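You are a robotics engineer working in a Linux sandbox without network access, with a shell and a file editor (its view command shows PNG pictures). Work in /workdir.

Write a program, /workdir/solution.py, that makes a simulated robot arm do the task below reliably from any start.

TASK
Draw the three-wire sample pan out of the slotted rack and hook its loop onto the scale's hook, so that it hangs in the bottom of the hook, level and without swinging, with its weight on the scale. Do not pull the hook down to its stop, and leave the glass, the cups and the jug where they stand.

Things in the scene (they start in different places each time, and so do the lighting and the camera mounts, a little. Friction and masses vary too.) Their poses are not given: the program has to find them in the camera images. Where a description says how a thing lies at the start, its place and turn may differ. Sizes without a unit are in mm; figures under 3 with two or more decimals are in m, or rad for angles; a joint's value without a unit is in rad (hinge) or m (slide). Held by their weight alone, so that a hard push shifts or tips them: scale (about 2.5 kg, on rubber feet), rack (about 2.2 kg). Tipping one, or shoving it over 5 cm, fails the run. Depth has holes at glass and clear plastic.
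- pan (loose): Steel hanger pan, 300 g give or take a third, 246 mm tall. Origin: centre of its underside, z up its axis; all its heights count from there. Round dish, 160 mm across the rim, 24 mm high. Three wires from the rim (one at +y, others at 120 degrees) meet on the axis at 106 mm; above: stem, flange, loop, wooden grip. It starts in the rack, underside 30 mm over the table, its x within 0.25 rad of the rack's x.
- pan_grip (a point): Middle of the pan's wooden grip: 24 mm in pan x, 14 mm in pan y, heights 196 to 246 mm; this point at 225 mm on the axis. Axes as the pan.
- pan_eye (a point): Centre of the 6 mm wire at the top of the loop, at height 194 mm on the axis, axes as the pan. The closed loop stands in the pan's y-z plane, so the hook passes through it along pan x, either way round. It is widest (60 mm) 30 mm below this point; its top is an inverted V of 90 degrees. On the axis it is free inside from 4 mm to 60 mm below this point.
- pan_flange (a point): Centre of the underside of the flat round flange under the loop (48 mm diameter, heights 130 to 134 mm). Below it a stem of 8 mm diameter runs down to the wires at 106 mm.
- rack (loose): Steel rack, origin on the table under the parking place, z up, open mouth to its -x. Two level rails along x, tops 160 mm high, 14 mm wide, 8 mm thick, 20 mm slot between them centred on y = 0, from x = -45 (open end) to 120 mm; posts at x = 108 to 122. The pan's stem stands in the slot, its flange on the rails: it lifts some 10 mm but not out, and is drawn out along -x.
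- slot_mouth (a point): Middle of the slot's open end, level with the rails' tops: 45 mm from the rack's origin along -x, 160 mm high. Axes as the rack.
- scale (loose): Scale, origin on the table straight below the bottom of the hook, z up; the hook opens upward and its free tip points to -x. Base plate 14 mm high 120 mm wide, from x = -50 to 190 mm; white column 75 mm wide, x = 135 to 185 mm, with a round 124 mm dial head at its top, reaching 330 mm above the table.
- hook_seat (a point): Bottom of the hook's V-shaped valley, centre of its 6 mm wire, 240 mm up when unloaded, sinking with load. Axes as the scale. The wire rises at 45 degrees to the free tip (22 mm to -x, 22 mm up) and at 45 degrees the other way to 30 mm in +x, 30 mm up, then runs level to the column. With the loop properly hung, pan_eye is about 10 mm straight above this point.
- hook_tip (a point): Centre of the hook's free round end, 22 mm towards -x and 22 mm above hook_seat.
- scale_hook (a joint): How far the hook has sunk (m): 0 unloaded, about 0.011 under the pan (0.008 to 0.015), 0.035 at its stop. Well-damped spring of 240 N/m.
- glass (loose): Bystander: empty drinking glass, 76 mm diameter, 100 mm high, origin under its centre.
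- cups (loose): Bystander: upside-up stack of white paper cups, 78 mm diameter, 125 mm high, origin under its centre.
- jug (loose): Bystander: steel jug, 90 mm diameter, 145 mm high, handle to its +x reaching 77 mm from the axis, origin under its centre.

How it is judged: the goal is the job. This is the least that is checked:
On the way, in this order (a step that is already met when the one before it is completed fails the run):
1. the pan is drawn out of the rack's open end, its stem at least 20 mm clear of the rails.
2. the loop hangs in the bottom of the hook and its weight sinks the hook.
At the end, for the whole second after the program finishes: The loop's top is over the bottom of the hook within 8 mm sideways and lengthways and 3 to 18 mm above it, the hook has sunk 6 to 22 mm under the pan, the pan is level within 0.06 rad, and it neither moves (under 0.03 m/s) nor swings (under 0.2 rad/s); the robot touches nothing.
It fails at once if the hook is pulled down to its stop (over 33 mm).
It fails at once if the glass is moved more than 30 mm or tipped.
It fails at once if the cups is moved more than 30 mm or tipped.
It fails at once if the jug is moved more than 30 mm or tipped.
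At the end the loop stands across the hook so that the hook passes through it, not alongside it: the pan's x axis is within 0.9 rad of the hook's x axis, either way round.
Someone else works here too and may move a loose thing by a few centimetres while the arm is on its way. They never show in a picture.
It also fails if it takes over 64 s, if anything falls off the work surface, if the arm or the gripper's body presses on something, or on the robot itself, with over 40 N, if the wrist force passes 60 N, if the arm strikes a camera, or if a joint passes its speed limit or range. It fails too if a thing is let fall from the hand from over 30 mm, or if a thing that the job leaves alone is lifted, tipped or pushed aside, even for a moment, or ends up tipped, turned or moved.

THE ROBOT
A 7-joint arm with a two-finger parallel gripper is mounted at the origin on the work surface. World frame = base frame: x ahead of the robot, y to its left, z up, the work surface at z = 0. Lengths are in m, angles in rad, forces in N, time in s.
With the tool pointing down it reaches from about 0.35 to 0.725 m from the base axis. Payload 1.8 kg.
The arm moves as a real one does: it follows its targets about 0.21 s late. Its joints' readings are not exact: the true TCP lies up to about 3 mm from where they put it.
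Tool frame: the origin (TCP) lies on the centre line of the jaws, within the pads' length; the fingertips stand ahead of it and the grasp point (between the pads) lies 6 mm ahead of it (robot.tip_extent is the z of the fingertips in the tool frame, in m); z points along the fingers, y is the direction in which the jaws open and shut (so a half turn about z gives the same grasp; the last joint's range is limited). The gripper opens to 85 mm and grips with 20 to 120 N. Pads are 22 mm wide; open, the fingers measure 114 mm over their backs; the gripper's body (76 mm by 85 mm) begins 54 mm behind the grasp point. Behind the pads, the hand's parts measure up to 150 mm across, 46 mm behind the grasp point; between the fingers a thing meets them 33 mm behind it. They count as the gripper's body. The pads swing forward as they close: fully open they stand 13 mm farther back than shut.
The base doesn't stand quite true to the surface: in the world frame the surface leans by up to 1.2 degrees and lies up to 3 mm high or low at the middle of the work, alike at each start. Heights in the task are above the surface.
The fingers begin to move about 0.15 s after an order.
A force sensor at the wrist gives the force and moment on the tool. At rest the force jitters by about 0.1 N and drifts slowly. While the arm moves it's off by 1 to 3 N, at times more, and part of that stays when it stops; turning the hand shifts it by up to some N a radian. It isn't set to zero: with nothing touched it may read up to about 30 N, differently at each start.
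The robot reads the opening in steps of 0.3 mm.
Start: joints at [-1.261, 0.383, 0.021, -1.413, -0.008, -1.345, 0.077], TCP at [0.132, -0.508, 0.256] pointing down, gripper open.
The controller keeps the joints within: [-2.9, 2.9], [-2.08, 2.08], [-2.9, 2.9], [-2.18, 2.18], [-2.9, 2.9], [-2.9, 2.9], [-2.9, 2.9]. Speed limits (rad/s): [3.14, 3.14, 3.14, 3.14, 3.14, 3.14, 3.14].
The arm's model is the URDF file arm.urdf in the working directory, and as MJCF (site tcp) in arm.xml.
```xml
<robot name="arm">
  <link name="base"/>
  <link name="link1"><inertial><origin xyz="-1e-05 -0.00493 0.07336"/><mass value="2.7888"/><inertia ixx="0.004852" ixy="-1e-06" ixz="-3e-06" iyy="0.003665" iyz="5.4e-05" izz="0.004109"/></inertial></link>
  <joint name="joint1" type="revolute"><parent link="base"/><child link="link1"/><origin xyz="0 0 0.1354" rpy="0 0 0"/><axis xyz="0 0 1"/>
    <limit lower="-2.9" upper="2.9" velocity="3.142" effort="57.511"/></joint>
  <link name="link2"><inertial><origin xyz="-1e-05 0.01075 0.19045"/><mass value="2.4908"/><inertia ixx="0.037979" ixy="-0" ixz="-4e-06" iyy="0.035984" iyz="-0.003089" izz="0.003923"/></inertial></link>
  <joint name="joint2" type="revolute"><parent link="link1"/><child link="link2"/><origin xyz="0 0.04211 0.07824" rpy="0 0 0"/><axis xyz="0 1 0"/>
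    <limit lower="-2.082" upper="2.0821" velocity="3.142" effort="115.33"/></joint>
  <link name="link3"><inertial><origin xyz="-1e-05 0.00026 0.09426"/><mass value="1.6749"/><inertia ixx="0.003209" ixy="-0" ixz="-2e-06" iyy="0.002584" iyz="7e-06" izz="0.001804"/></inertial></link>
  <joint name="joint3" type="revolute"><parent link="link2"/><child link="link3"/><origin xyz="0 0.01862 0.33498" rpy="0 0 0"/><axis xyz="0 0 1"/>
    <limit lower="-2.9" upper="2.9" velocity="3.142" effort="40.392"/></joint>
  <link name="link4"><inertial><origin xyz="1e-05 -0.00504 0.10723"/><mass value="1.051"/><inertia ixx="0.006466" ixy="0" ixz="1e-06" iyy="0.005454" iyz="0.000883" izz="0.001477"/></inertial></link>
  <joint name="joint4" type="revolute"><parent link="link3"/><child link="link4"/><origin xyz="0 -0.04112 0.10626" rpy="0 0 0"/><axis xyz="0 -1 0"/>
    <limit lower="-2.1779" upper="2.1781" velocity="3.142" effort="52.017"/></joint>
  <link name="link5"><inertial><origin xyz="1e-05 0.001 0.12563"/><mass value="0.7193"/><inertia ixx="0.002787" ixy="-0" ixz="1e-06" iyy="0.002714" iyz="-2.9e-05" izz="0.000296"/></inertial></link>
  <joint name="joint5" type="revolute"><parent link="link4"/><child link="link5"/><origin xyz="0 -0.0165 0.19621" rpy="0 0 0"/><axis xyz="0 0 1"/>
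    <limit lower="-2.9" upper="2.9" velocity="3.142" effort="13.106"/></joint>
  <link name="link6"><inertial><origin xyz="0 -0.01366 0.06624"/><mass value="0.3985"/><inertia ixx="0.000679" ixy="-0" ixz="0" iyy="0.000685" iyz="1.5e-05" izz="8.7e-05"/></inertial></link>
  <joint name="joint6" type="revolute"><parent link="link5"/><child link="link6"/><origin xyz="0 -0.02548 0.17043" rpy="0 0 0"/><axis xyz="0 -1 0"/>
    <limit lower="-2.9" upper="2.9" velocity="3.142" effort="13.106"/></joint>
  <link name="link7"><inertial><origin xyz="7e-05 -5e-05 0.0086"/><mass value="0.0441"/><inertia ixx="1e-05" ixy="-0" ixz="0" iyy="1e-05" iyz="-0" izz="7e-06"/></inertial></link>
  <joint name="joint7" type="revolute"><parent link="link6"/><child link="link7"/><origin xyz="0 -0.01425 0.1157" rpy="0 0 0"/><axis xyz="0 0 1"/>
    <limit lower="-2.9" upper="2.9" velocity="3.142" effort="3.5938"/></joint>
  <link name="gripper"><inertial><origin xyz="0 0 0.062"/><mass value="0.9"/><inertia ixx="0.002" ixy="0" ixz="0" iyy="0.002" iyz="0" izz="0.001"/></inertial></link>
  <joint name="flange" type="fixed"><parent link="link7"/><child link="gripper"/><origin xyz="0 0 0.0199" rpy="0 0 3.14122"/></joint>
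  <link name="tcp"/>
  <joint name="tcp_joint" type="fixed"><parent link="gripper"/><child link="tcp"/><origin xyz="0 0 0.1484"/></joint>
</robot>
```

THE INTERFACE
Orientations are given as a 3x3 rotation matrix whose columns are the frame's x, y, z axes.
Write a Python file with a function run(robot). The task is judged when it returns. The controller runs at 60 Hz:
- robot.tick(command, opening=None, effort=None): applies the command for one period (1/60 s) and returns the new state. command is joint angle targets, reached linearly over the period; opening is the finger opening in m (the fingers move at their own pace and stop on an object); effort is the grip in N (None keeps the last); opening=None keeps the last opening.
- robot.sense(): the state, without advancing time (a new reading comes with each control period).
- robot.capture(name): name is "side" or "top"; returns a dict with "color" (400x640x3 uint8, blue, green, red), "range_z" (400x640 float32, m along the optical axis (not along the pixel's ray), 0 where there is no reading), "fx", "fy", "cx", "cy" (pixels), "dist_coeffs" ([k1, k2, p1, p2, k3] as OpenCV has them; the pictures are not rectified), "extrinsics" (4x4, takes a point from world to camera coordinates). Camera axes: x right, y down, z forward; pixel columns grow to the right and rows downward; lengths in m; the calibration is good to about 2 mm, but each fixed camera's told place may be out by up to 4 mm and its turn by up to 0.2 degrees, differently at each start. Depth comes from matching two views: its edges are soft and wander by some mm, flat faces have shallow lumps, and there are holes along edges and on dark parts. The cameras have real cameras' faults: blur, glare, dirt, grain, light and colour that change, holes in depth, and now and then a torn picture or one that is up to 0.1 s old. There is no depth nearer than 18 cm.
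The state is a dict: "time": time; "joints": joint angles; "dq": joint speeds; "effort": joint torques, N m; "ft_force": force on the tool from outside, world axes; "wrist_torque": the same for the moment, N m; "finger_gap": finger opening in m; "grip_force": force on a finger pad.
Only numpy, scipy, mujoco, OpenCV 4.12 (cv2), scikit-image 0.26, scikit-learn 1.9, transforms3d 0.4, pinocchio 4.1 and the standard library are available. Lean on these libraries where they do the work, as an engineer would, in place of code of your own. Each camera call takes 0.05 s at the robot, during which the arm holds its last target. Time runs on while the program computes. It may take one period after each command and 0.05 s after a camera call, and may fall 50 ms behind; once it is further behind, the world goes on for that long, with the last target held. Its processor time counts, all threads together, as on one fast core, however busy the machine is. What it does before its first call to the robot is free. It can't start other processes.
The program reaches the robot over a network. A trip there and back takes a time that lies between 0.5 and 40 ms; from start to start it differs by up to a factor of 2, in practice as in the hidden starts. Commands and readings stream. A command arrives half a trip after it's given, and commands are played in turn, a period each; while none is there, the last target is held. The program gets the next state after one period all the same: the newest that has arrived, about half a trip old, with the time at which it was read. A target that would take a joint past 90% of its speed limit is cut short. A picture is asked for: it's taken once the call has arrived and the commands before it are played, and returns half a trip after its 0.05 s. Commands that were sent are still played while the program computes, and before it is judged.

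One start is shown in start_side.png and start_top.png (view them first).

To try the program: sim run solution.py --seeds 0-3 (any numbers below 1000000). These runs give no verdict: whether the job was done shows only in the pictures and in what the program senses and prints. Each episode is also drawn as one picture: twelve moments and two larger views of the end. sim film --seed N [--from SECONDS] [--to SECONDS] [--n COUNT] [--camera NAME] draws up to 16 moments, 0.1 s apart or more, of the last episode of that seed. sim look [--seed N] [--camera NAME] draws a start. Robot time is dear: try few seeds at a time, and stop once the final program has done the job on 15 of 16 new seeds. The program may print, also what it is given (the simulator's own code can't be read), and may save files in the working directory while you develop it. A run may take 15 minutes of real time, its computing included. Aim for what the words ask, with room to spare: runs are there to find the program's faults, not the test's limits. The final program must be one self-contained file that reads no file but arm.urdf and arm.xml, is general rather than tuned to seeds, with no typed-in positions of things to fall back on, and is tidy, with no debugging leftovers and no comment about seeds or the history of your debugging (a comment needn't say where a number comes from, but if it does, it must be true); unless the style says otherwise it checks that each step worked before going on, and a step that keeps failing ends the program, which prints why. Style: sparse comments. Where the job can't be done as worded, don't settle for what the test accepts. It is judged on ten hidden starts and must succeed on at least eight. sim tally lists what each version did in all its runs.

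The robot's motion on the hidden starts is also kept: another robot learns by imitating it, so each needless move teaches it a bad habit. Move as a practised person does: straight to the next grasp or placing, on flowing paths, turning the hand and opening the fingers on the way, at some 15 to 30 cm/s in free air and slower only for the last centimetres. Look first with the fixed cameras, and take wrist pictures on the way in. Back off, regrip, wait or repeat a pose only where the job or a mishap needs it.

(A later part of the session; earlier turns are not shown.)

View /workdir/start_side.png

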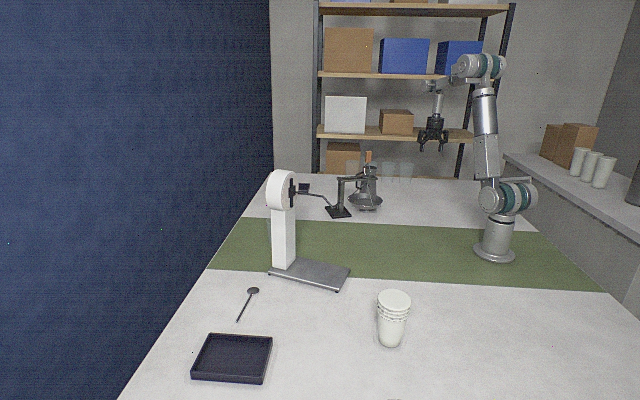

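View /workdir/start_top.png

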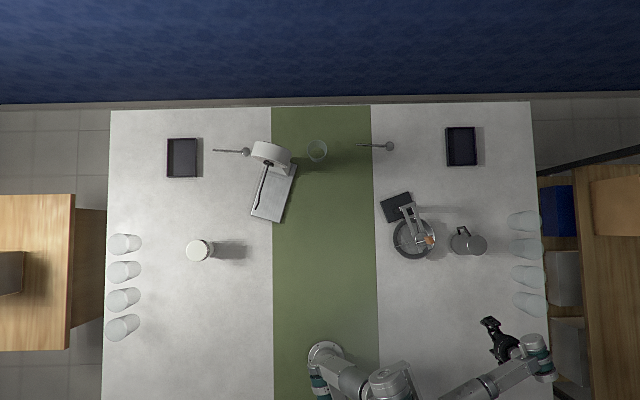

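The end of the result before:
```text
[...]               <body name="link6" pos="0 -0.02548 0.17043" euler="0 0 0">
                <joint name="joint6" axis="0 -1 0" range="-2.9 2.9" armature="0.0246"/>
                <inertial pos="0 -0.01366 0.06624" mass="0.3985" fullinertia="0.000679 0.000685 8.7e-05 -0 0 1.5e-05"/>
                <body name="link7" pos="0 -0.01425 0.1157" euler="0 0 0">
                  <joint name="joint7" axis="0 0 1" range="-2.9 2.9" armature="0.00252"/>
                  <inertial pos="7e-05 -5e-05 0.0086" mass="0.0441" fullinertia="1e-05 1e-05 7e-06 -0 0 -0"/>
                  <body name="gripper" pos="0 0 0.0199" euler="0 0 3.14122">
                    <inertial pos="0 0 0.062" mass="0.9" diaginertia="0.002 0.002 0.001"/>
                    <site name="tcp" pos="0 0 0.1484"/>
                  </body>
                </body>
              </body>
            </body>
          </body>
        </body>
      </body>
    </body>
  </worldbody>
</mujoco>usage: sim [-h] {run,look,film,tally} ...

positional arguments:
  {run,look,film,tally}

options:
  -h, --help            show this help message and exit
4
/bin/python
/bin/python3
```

```bash
cd /workdir; sim run --help; sim look --help; sim film --help; mkdir -p data; cat > cap.py <<'E'
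import numpy as np, pickle, time, os
def run(robot):
    s=robot.sense()
    out=[]
    for i in range(3):
        for n in ("top","side"):
            c=robot.capture(n); c['name']=n; out.append(c)
    print(s, robot.tip_extent, [a for a in dir(robot) if not a.startswith('_')])
    k=len(os.listdir('data'))
    pickle.dump(out,open('data/c%02d_%d.pkl'%(k,os.getpid()),'wb'))
    for c in out[:2]: print({k:v for k,v in c.items() if k not in('color','range_z')})
E
sim run cap.py --seeds 0-3; ls data pics
```

```text
usage: sim run [-h] [--seeds SEEDS] [--film] program

positional arguments:
  program

options:
  -h, --help     show this help message and exit
  --seeds SEEDS
  --film
usage: sim look [-h] [--seed SEED] [--camera CAMERA]

options:
  -h, --help       show this help message and exit
  --seed SEED
  --camera CAMERA
usage: sim film [-h] [--seed SEED] [--from START] [--to STOP] [--n N]
                [--camera CAMERA]

options:
  -h, --help       show this help message and exit
  --seed SEED
  --from START
  --to STOP
  --n N
  --camera CAMERA
seed 0: ran (1.79 s)
  peaks (forces smoothed over 0.04 s; joint_speed as a share of its limit): {'wrist_N': 0.06, 'joint_speed': 0.0}
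  printed:
    {'time': 0.0, 'joints': array([-1.25815197,  0.38331698,  0.02592721, -1.41366713,  0.00380886,
           -1.34230837,  0.07341292]), 'dq': array([-0.00128563, -0.00109442, -0.00094216,  0.00109092,  0.00788572,
            0.00285981,  0.00056609]), 'effort': array([-2.55747308e-01, -2.25940444e+01, -7.27196375e-01,  1.06455768e+01,
           -3.53750613e-01, -1.14071377e-02,  1.49755101e-02]), 'ft_force': array([ 2.76964138,  5.02454418, -8.3970565 ]), 'wrist_torque': array([ 0.16861717, -0.01130833,  0.04644005]), 'grip_force': 0.0, 'finger_gap': 0.085504} 0.025 ['IKError', 'capture', 'sense', 'tick', 'tip_extent']
    {'fx': 366.73, 'fy': 366.79, 'cx': 320.78, 'cy': 191.74, 'dist_coeffs': array([-3.283e-02,  3.659e-02, -2.300e-04,  3.000e-05, -1.260e-02]), 'extrinsics': array([[-0.0059487 , -0.99991744,  0.01138944, -0.01424643],
           [-0.99311589,  0.00457503, -0.11704655,  0.64355232],
           [ 0.11698478, -0.0120073 , -0.99306112,  1.33521716],
           [ 0.        ,  0.        ,  0.        ,  1.        ]]), 'name': 'top'}
    {'fx': 344.52222222222224, 'fy': 344.52222222222224, 'cx': 319.5, 'cy': 199.5, 'dist_coeffs': array([-0.,  0.,  0.,  0.,  0.]), 'extrinsics': array([[-0.99851141, -0.05298646,  0.01293838,  0.62734089],
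           [-0.03115351,  0.35933016, -0.93269035,  0.18065017],
           [ 0.04477081, -0.93170503, -0.36044598,  1.24141537],
           [ 0.        ,  0.        ,  0.        ,  1.        ]]), 'name': 'side'}
seed 1: ran (1.72 s)
  peaks (forces smoothed over 0.04 s; joint_speed as a share of its limit): {'wrist_N': 0.06, 'joint_speed': 0.0}
  printed:
    {'time': 0.0, 'joints': array([-1.2581248 ,  0.38334189,  0.02588931, -1.41369418,  0.00381654,
           -1.34223649,  0.0733592 ]), 'dq': array([-0.00103124, -0.00044835,  0.0023769 ,  0.0025959 ,  0.0081041 ,
            0.00153931,  0.0010645 ]), 'effort': array([-2.53562511e-01, -2.25777874e+01, -7.19381059e-01,  1.06649289e+01,
           -3.39269114e-01, -5.16332382e-03,  1.47209698e-02]), 'ft_force': array([ 0.66571268, -5.00301828, -2.17104082]), 'wrist_torque': array([ 0.01511812, -0.01443136,  0.01562488]), 'grip_force': 0.0, 'finger_gap': 0.085504} 0.025 ['IKError', 'capture', 'sense', 'tick', 'tip_extent']
    {'fx': 366.73, 'fy': 366.79, 'cx': 320.78, 'cy': 191.74, 'dist_coeffs': array([-3.283e-02,  3.659e-02, -2.300e-04,  3.000e-05, -1.260e-02]), 'extrinsics': array([[-0.0201383 , -0.99977067,  0.00728386,  0.007922  ],
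           [-0.99191992,  0.01906638, -0.12542462,  0.64234346],
           [ 0.12525698, -0.00975084, -0.99207641,  1.35414188],
           [ 0.        ,  0.        ,  0.        ,  1.        ]]), 'name': 'top'}
    {'fx': 344.52222222222224, 'fy': 344.52222222222224, 'cx': 319.5, 'cy': 199.5, 'dist_coeffs': array([-0.,  0.,  0.,  0.,  0.]), 'extrinsics': array([[-0.99907339, -0.03427439, -0.02603145,  0.63061417],
           [ 0.01151246,  0.36997456, -0.92897055,  0.14943599],
           [ 0.04147087, -0.92840944, -0.36923715,  1.26378109],
           [ 0.        ,  0.        ,  0.        ,  1.        ]]), 'name': 'side'}
seed 2: ran (1.74 s)
  peaks (forces smoothed over 0.04 s; joint_speed as a share of its limit): {'wrist_N': 0.06, 'joint_speed': 0.0}
  printed:
    {'time': 0.0, 'joints': array([-1.25808822,  0.38334282,  0.02590679, -1.41366966,  0.00378697,
           -1.34221469,  0.07337731]), 'dq': array([ 0.00153849,  0.00024576,  0.00154115, -0.00017735,  0.00788934,
            0.00065165,  0.00052674]), 'effort': array([-2.56040590e-01, -2.25927094e+01, -7.43678380e-01,  1.06453995e+01,
           -3.49296844e-01, -1.03038006e-02, -2.60896885e-03]), 'ft_force': array([-0.20974947, -1.73135912, -7.26280494]), 'wrist_torque': array([ 0.0335966 , -0.10611727,  0.02253203]), 'grip_force': 0.0, 'finger_gap': 0.085504} 0.025 ['IKError', 'capture', 'sense', 'tick', 'tip_extent']
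    {'fx': 366.73, 'fy': 366.79, 'cx': 320.78, 'cy': 191.74, 'dist_coeffs': array([-3.283e-02,  3.659e-02, -2.300e-04,  3.000e-05, -1.260e-02]), 'extrinsics': array([[ 0.01472234, -0.9992924 ,  0.03461148, -0.02961514],
           [-0.99258507, -0.01878302, -0.12009194,  0.64567845],
           [ 0.12065707, -0.03258681, -0.99215925,  1.35895859],
           [ 0.        ,  0.        ,  0.        ,  1.        ]]), 'name': 'top'}
    {'fx': 344.52222222222224, 'fy': 344.52222222222224, 'cx': 319.5, 'cy': 199.5, 'dist_coeffs': array([-0.,  0.,  0.,  0.,  0.]), 'extrinsics': array([[-9.98110464e-01, -6.14416586e-02,  6.50676932e-04,
             6.40218435e-01],
           [-2.39123124e-02,  3.78653576e-01, -9.25229523e-01,
             1.76173816e-01],
           [ 5.66012554e-02, -9.23496828e-01, -3.79407309e-01,
             1.26682608e+00],
           [ 0.00000000e+00,  0.00000000e+00,  0.00000000e+00,
             1.00000000e+00]]), 'name': 'side'}
seed 3: ran (1.77 s)
  peaks (forces smoothed over 0.04 s; joint_speed as a share of its limit): {'wrist_N': 0.06, 'joint_speed': 0.0}
  printed:
    {'time': 0.0, 'joints': array([-1.25811458,  0.38333793,  0.02587965, -1.41367275,  0.00385311,
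           -1.34225081,  0.07338588]), 'dq': array([ 0.00063041,  0.0005891 ,  0.00015529,  0.0002277 ,  0.00704651,
           -0.0008397 ,  0.00029987]), 'effort': array([-2.39535532e-01, -2.25857672e+01, -7.35190797e-01,  1.06305527e+01,
           -3.49719495e-01, -8.67849568e-04,  1.81138681e-02]), 'ft_force': array([2.43636298, 0.13580554, 0.51191832]), 'wrist_torque': array([-0.00551084, -0.03565217,  0.01375655]), 'grip_force': 0.0, 'finger_gap': 0.085504} 0.025 ['IKError', 'capture', 'sense', 'tick', 'tip_extent']
    {'fx': 366.73, 'fy': 366.79, 'cx': 320.78, 'cy': 191.74, 'dist_coeffs': array([-3.283e-02,  3.659e-02, -2.300e-04,  3.000e-05, -1.260e-02]), 'extrinsics': array([[ 2.32880644e-02, -9.99727525e-01,  1.59421922e-03,
            -3.79654491e-03],
           [-9.95351801e-01, -2.33351324e-02, -9.34358793e-02,
             6.22031460e-01],
           [ 9.34476217e-02,  5.89131807e-04, -9.95624023e-01,
             1.37632369e+00],
           [ 0.00000000e+00,  0.00000000e+00,  0.00000000e+00,
             1.00000000e+00]]), 'name': 'top'}
    {'fx': 344.52222222222224, 'fy': 344.52222222222224, 'cx': 319.5, 'cy': 199.5, 'dist_coeffs': array([-0.,  0.,  0.,  0.,  0.]), 'extrinsics': array([[-0.9986635 , -0.05147979,  0.00458705,  0.61156182],
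           [-0.02179761,  0.3390512 , -0.94051536,  0.19442223],
           [ 0.04686229, -0.93935835, -0.3397202 ,  1.25759219],
           [ 0.        ,  0.        ,  0.        ,  1.        ]]), 'name': 'side'}
4 run
data:
c00_932.pkl
c01_930.pkl
c02_935.pkl
c03_933.pkl

pics:
```

```bash
cd /workdir; cat > cap.py <<'E'
import numpy as np, pickle, time, os
def run(robot):
    out=[]
    for i in range(3):
        for n in ("top","side"):
            c=robot.capture(n); c['name']=n; out.append(c)
    k='%.5f'%out[0]['extrinsics'][0,3]
    pickle.dump(out,open('data/d%s.pkl'%k,'wb'))
    print('key',k)
E
sim run cap.py --seeds 0-15 | grep -E "seed|key" > keys.txt; rm data/c0*; python - <<'E'
import re,os
t=open('keys.txt').read()
for s,k in re.findall(r'seed (\d+).*?key (\S+)',t,re.S): os.rename(f'data/d{k}.pkl',f'data/s{s}.pkl')
import pickle,cv2,numpy as np
T=[];S=[]
for s in range(16):
    d=pickle.load(open(f'data/s{s}.pkl','rb'))
    T.append(d[0]['color'][90:390,110:540]);S.append(d[1]['color'][90:390,150:580])
g=lambda L:np.vstack([np.hstack(L[i*4:i*4+4]) for i in range(4)])
cv2.imwrite('T.png',g(T));cv2.imwrite('S.png',g(S))
E
ls pics
```

View /workdir/T.png

View /workdir/S.png

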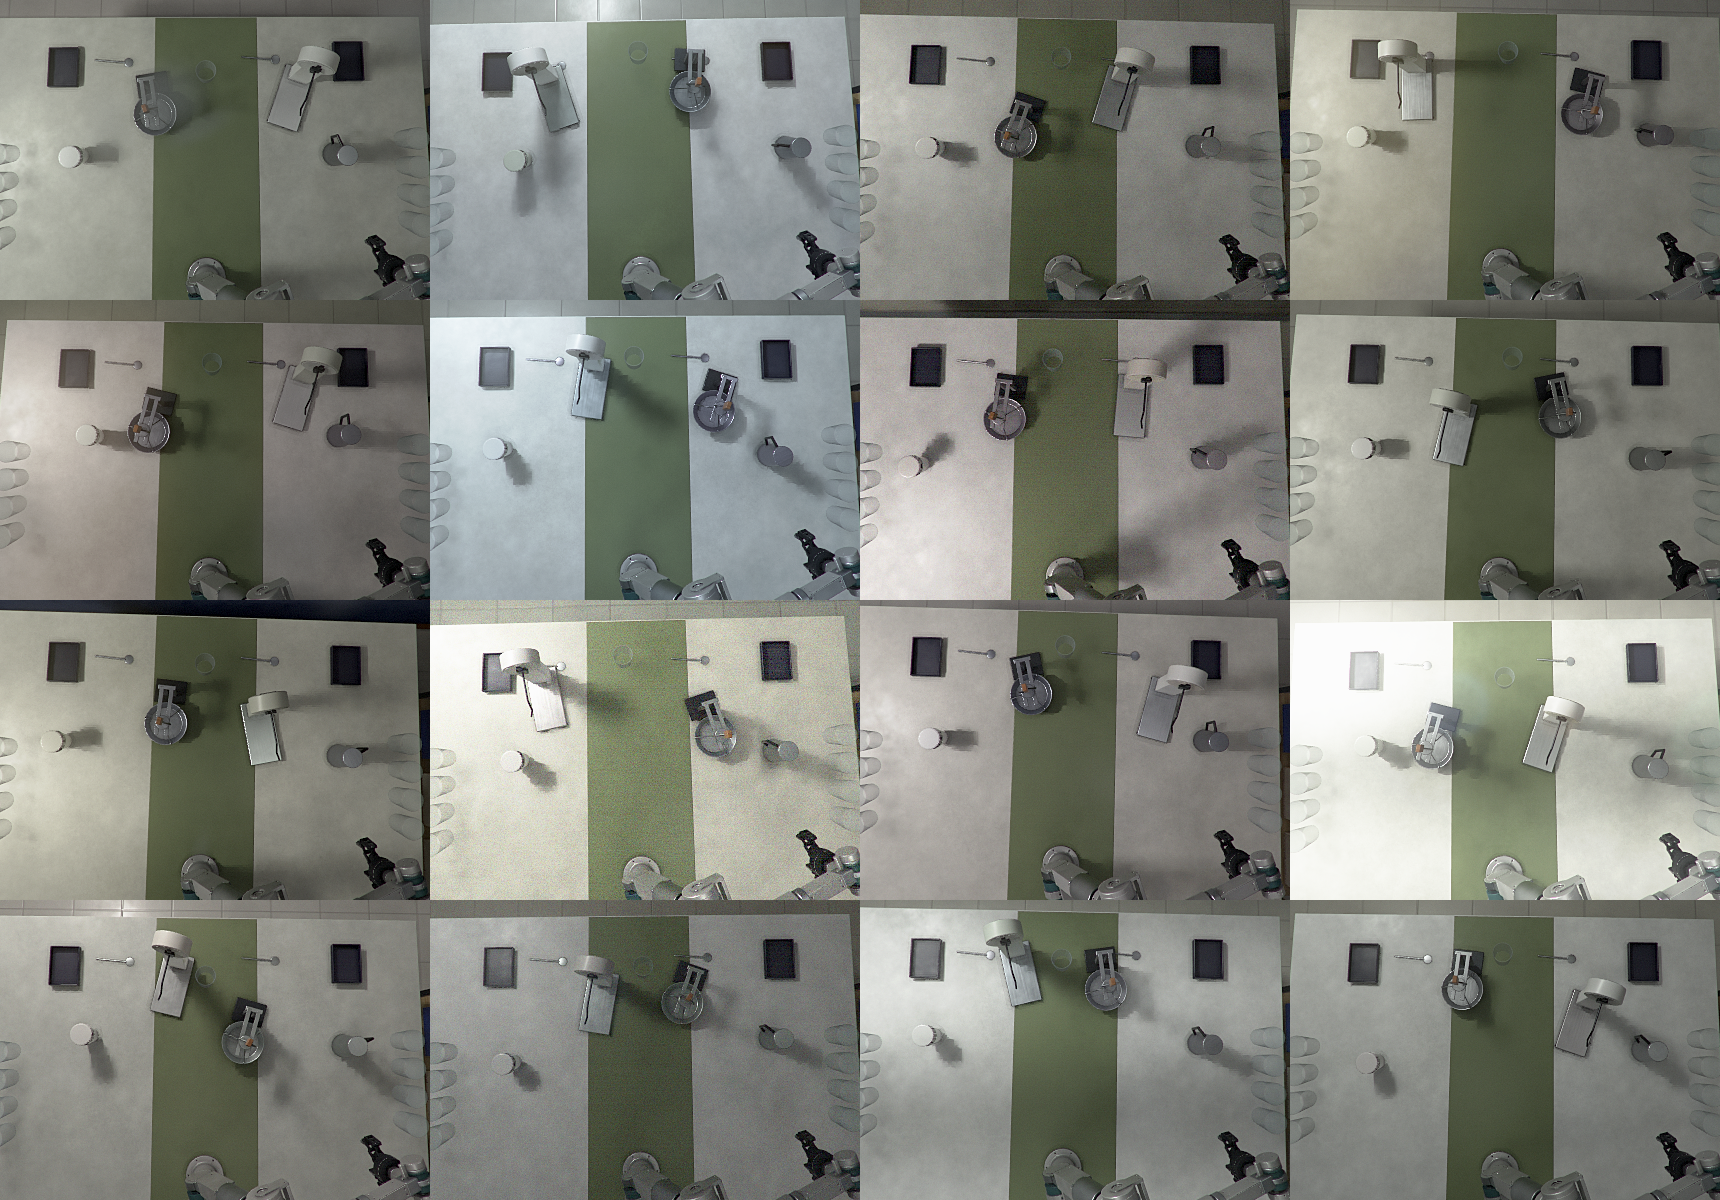

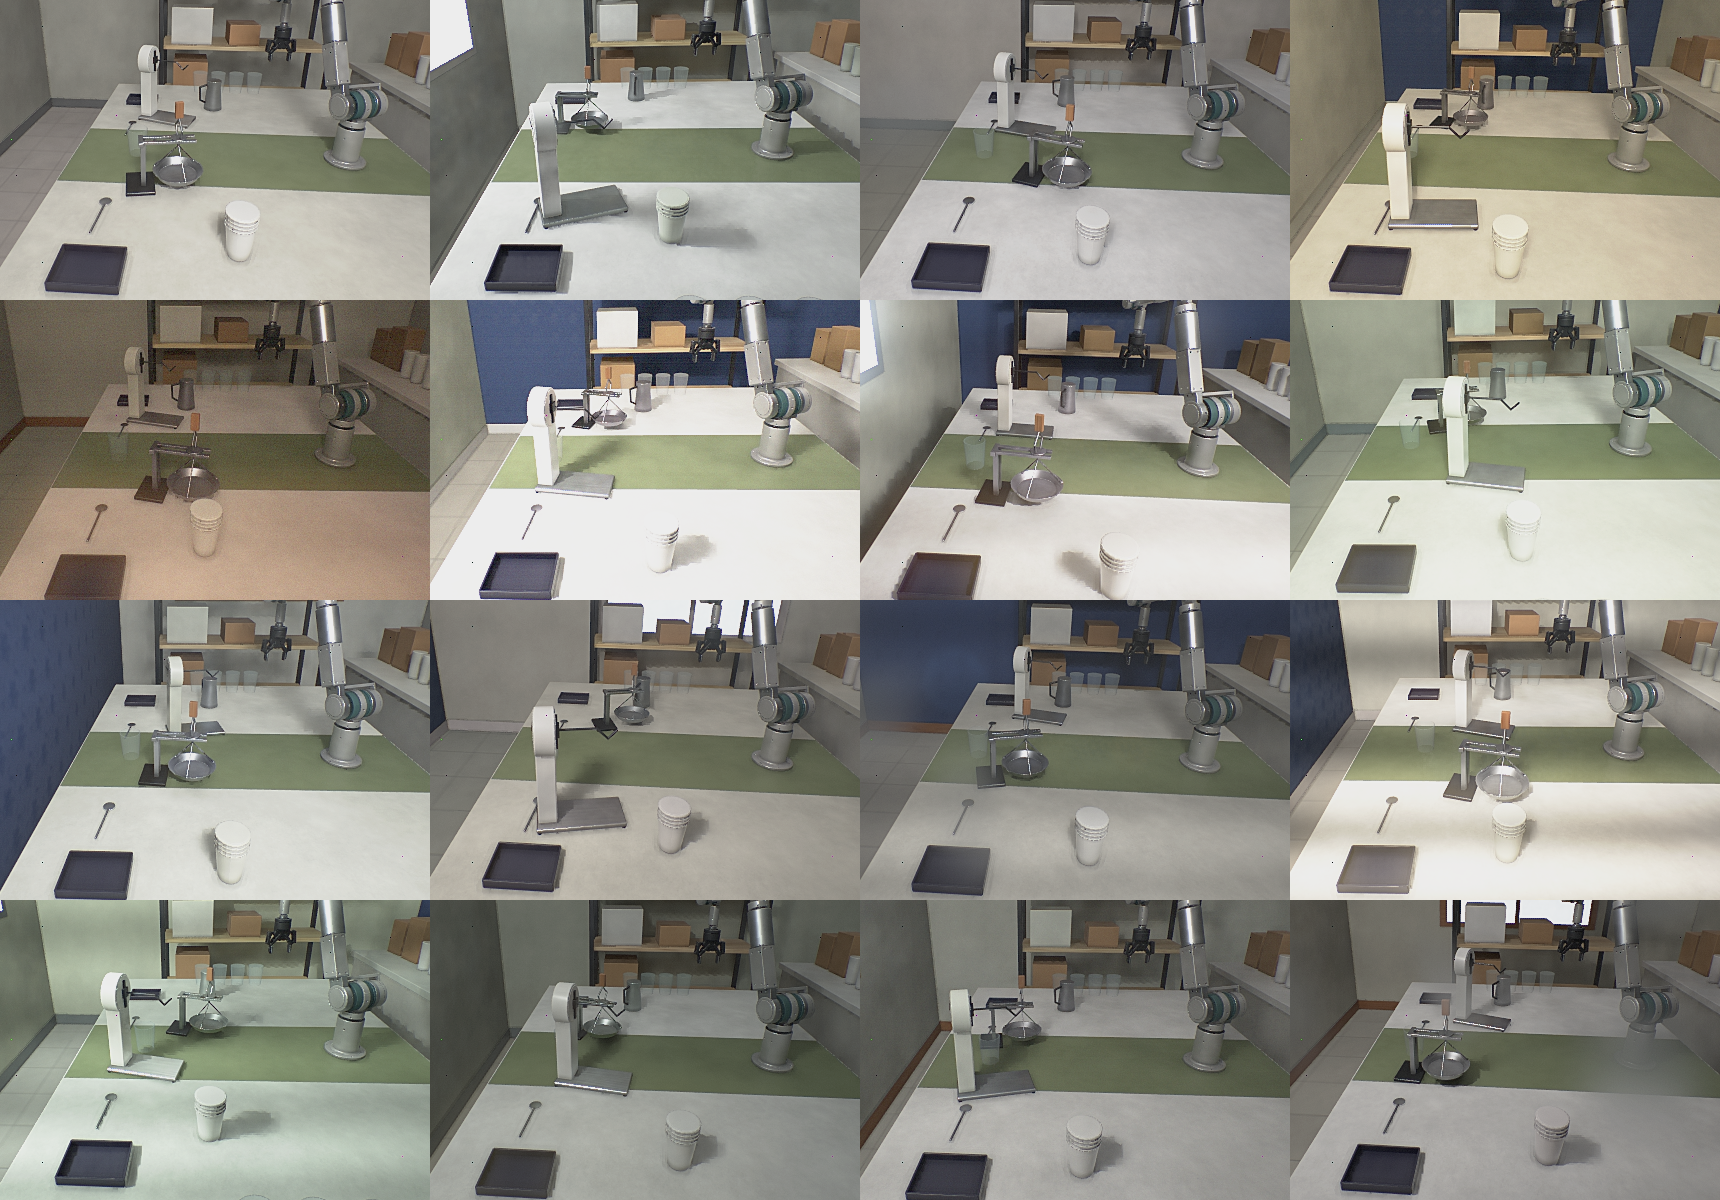

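```bash
cd /workdir; cat > v.py <<'E'
import pickle,cv2,numpy as np
def load(s): return pickle.load(open(f'data/s{s}.pkl','rb'))
def cloud(c):
    K=np.array([[c['fx'],0,c['cx']],[0,c['fy'],c['cy']],[0,0,1]])
    u,v=np.meshgrid(np.arange(640.),np.arange(400.))
    n=cv2.undistortPoints(np.stack([u,v],-1).reshape(-1,1,2),K,np.array(c['dist_coeffs'])).reshape(400,640,2)
    z=c['range_z'];P=np.dstack([n*z[...,None],z]);E=c['extrinsics']
    W=(P-E[:3,3])@E[:3,:3]; W[z==0]=np.nan; return W
def hm(W,lo=-0.02,hi=0.35):
    h=cv2.applyColorMap(np.clip(np.nan_to_num((W[...,2]-lo)/(hi-lo))*255,0,255).astype('uint8'),cv2.COLORMAP_TURBO);h[np.isnan(W[...,2])]=0;return h
E
python - <<'E'
from v import *
R=[]
for s in (0,1,9):
    d=load(s);c=d[0];W=cloud(c)
    f=lambda a:cv2.resize(a[120:280,150:470],None,fx=3,fy=3,interpolation=cv2.INTER_NEAREST)
    R.append(np.hstack([f(c['color']),f(hm(W))]))
cv2.imwrite('a.png',np.vstack(R))
R=[]
for s in (0,1,9):
    d=load(s);c=d[1];W=cloud(c)
    f=lambda a:cv2.resize(a[120:320,200:440],None,fx=3,fy=3,interpolation=cv2.INTER_NEAREST)
    R.append(np.vstack([f(c['color']),f(hm(W))]))
cv2.imwrite('b.png',np.hstack(R))
E
```

View /workdir/a.png

View /workdir/b.png

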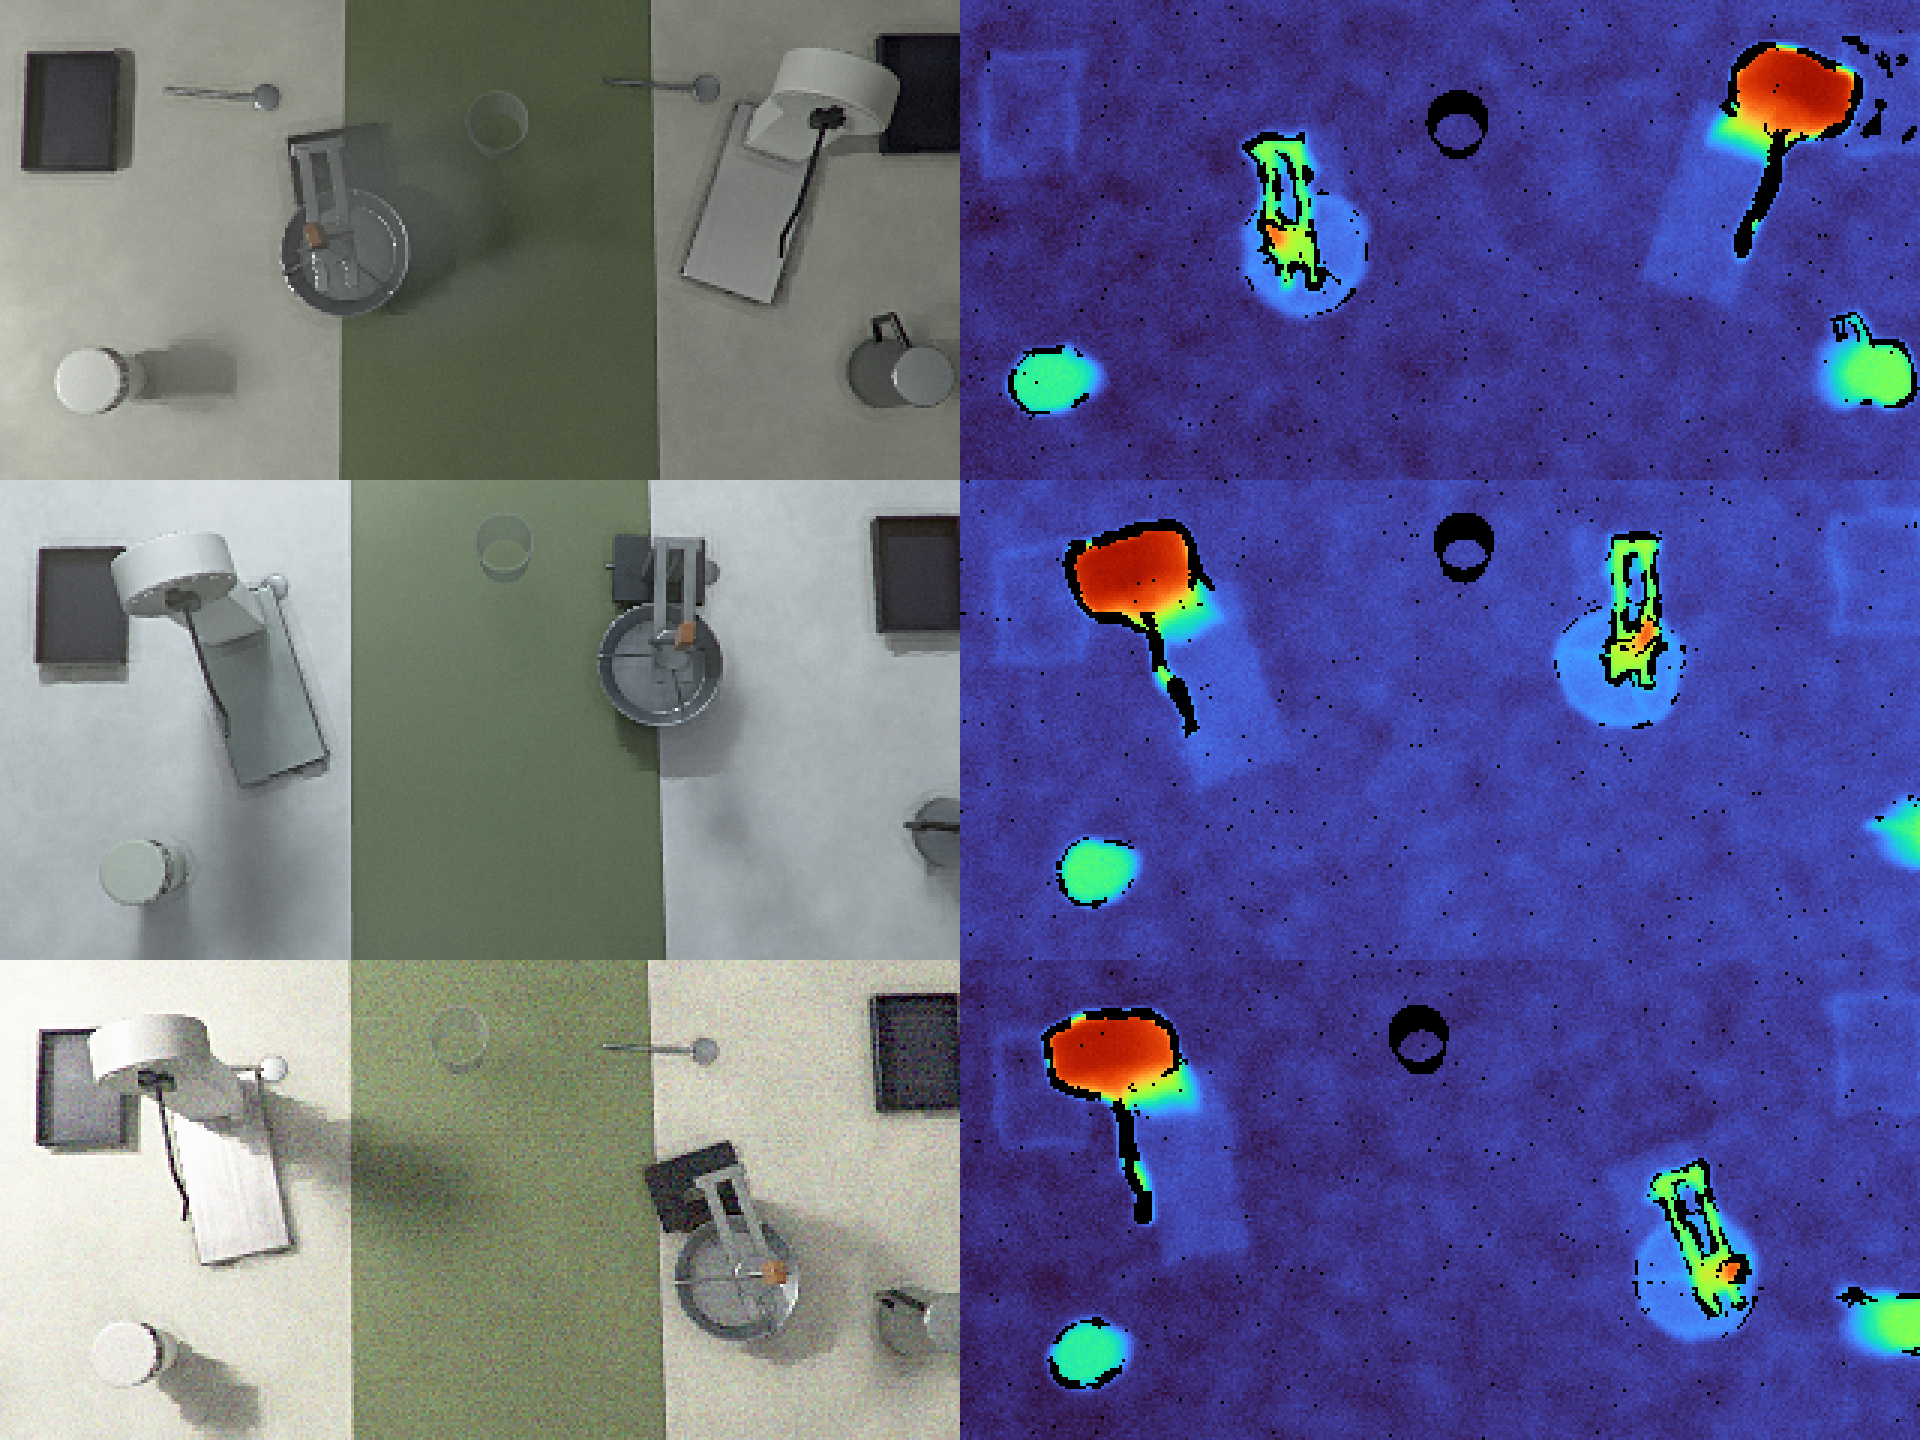

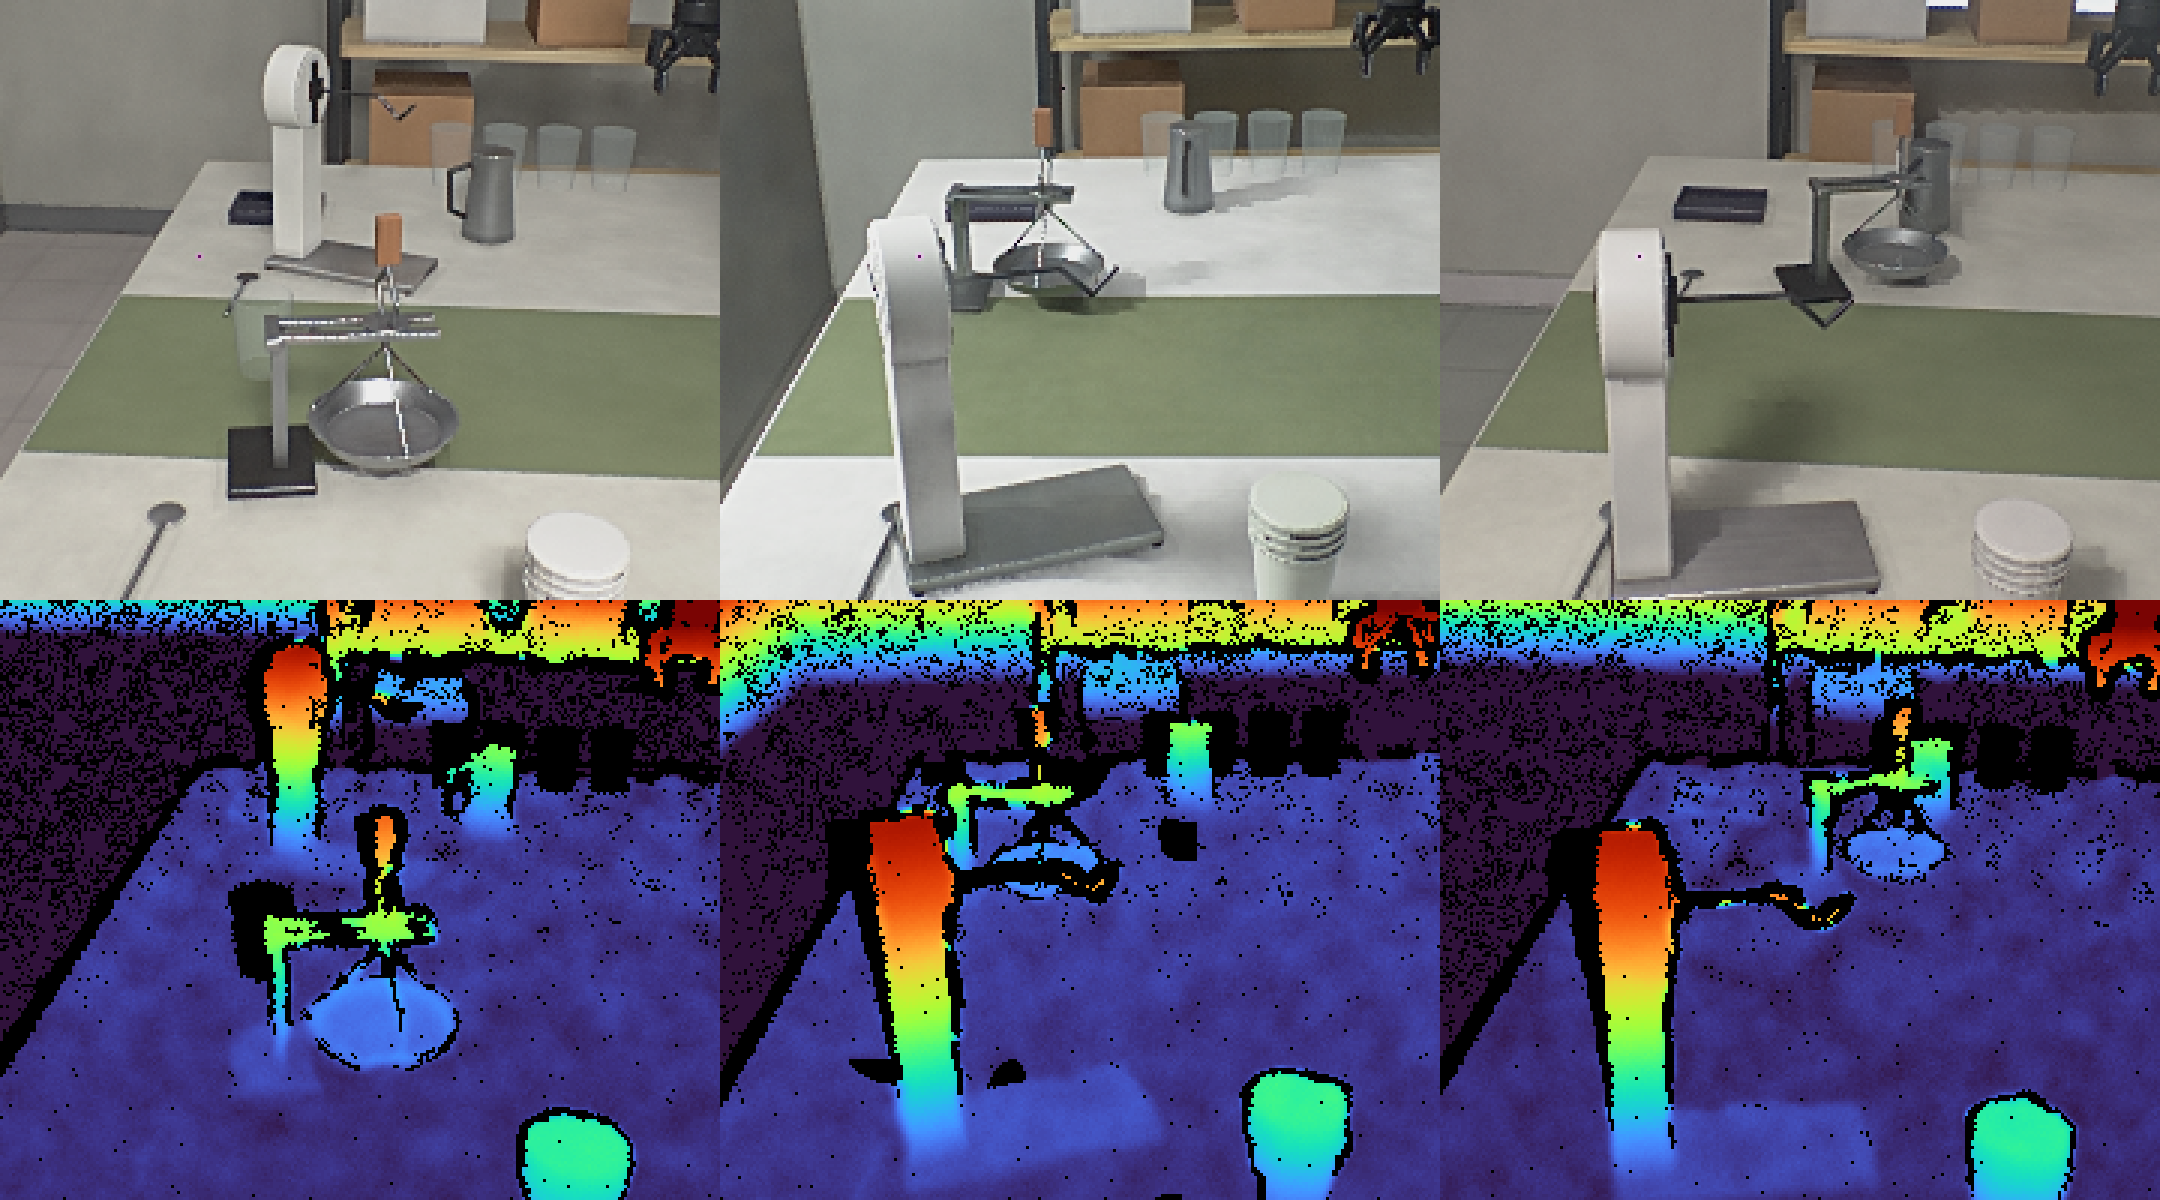

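```bash
cd /workdir; python - <<'E'
from v import *
np.set_printoptions(precision=4,suppress=True,linewidth=200)
A=[]
for s in range(16):
    d=load(s);r=[]
    for c in d[:2]:
        P=cloud(c).reshape(-1,3);P=P[(abs(P[:,2])<.03)&(P[:,0]>.15)&(P[:,0]<.85)&(abs(P[:,1])<.6)]
        X=np.c_[P[:,0]-.5,P[:,1],np.ones(len(P))];m=np.ones(len(P),bool)
        for i in range(5):
            k=np.linalg.lstsq(X[m],P[m,2],rcond=None)[0];e=P[:,2]-X@k;m=abs(e)<2.5*e[m].std()
        r+=[*k,e[m].std()]
    A.append(r);E=d[0]['extrinsics'];E2=d[1]['extrinsics'];print(s,np.array(r),-E[:3,:3].T@E[:3,3],-E2[:3,:3].T@E2[:3,3])
print(np.mean(A,0),np.std(A,0))
R=[]
for s in range(16):
    d=load(s);c=d[0];W=cloud(c);z=np.nan_to_num(W[...,2])
    m=(z>.13)&(z<.19)&(W[...,0]>.35)&(abs(W[...,1])<.36)&(W[...,0]<.85)
    b=c['color'].astype(float);o=cv2.blur((b[...,2]-b[...,1])/(b.sum(2)+30),(3,3))*(cv2.dilate((z>.2).astype('uint8'),np.ones((5,5))))
    o[:130]=0;o[280:]=0;o[:,:200]=0;o[:,450:]=0
    v,u=np.unravel_index(o.argmax(),o.shape)
    im=np.mean([d[i]['color'] for i in (0,)],0)[v-45:v+35,u-40:u+40]
    im=np.clip(im/np.percentile(im,99)*255,0,255).astype('uint8')
    R.append(cv2.resize(im,None,fx=5,fy=5,interpolation=cv2.INTER_CUBIC))
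cv2.imwrite('a.png',np.vstack([np.hstack(R[i*4:i*4+4]) for i in range(4)]))
E
```

View /workdir/a.png

```text
0 [ 0.0071 -0.009  -0.0024  0.0038  0.0041 -0.0072 -0.0028  0.0026] [ 0.4828 -0.0012  1.4014] [0.5765 1.125  0.6078]
1 [ 0.0052 -0.0057  0.0048  0.0039  0.005  -0.0102  0.0006  0.0027] [0.4677 0.0089 1.4239] [0.5759 1.1396 0.6219]
2 [ 0.0091 -0.0093  0.0087  0.0038  0.0093 -0.0083 -0.0015  0.0027] [0.4774 0.0268 1.4269] [0.5715 1.1425 0.6432]
3 [ 0.0079 -0.0109 -0.0013  0.004   0.0081 -0.0132  0.0039  0.0027] [0.4906 0.0099 1.4284] [0.556  1.1469 0.6073]
4 [ 0.0048 -0.01   -0.004   0.0039  0.005  -0.0078 -0.004   0.0025] [ 0.4683 -0.0039  1.4283] [0.5916 1.1133 0.6367]
5 [ 0.0081 -0.0092  0.0043  0.0038  0.008  -0.0081  0.0018  0.0026] [0.4767 0.0213 1.4152] [0.56   1.1366 0.6262]
6 [ 0.007  -0.0131 -0.0025  0.0038  0.0095 -0.0105  0.0021  0.0027] [ 0.5047 -0.0052  1.4166] [0.5774 1.1238 0.6195]
7 [ 0.0082 -0.0103  0.0023  0.0038  0.0073 -0.0109  0.0025  0.0026] [0.4651 0.0003 1.4075] [0.5584 1.1198 0.627 ]
8 [ 0.0073 -0.009  -0.0017  0.0039  0.0056 -0.0113  0.0012  0.0026] [0.4987 0.0189 1.4182] [0.5914 1.1281 0.6451]
9 [ 0.0075 -0.0096 -0.0028  0.004   0.0058 -0.0062 -0.0051  0.0027] [0.4757 0.0078 1.4277] [0.5898 1.1411 0.6311]
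10 [ 0.0054 -0.0071  0.0026  0.0039  0.0056 -0.0075 -0.0031  0.0026] [0.5033 0.0011 1.434 ] [0.5935 1.1424 0.6454]
11 [ 0.0053 -0.0094  0.0047  0.0039  0.0055 -0.0088  0.0025  0.0025] [0.4747 0.0015 1.4338] [0.5823 1.1235 0.6483]
12 [ 0.0073 -0.0073 -0.0026  0.0039  0.0067 -0.0099  0.0032  0.0027] [0.4873 0.0158 1.417 ] [0.56   1.1429 0.6384]
13 [ 0.0076 -0.0106 -0.0011  0.0039  0.004  -0.0092  0.005   0.0027] [0.501  0.006  1.4291] [0.5629 1.1317 0.6363]
14 [ 0.0063 -0.0104  0.0004  0.004   0.0078 -0.0109  0.0053  0.0026] [0.4981 0.0073 1.4205] [0.5679 1.1219 0.6256]
15 [ 0.0065 -0.009  -0.0061  0.0039  0.0065 -0.0104 -0.0016  0.0026] [0.473  0.0138 1.4277] [0.5712 1.1357 0.6374]
[ 0.0069 -0.0094  0.0002  0.0039  0.0065 -0.0094  0.0006  0.0026] [0.0012 0.0017 0.0038 0.0001 0.0016 0.0018 0.0031 0.0001]
```

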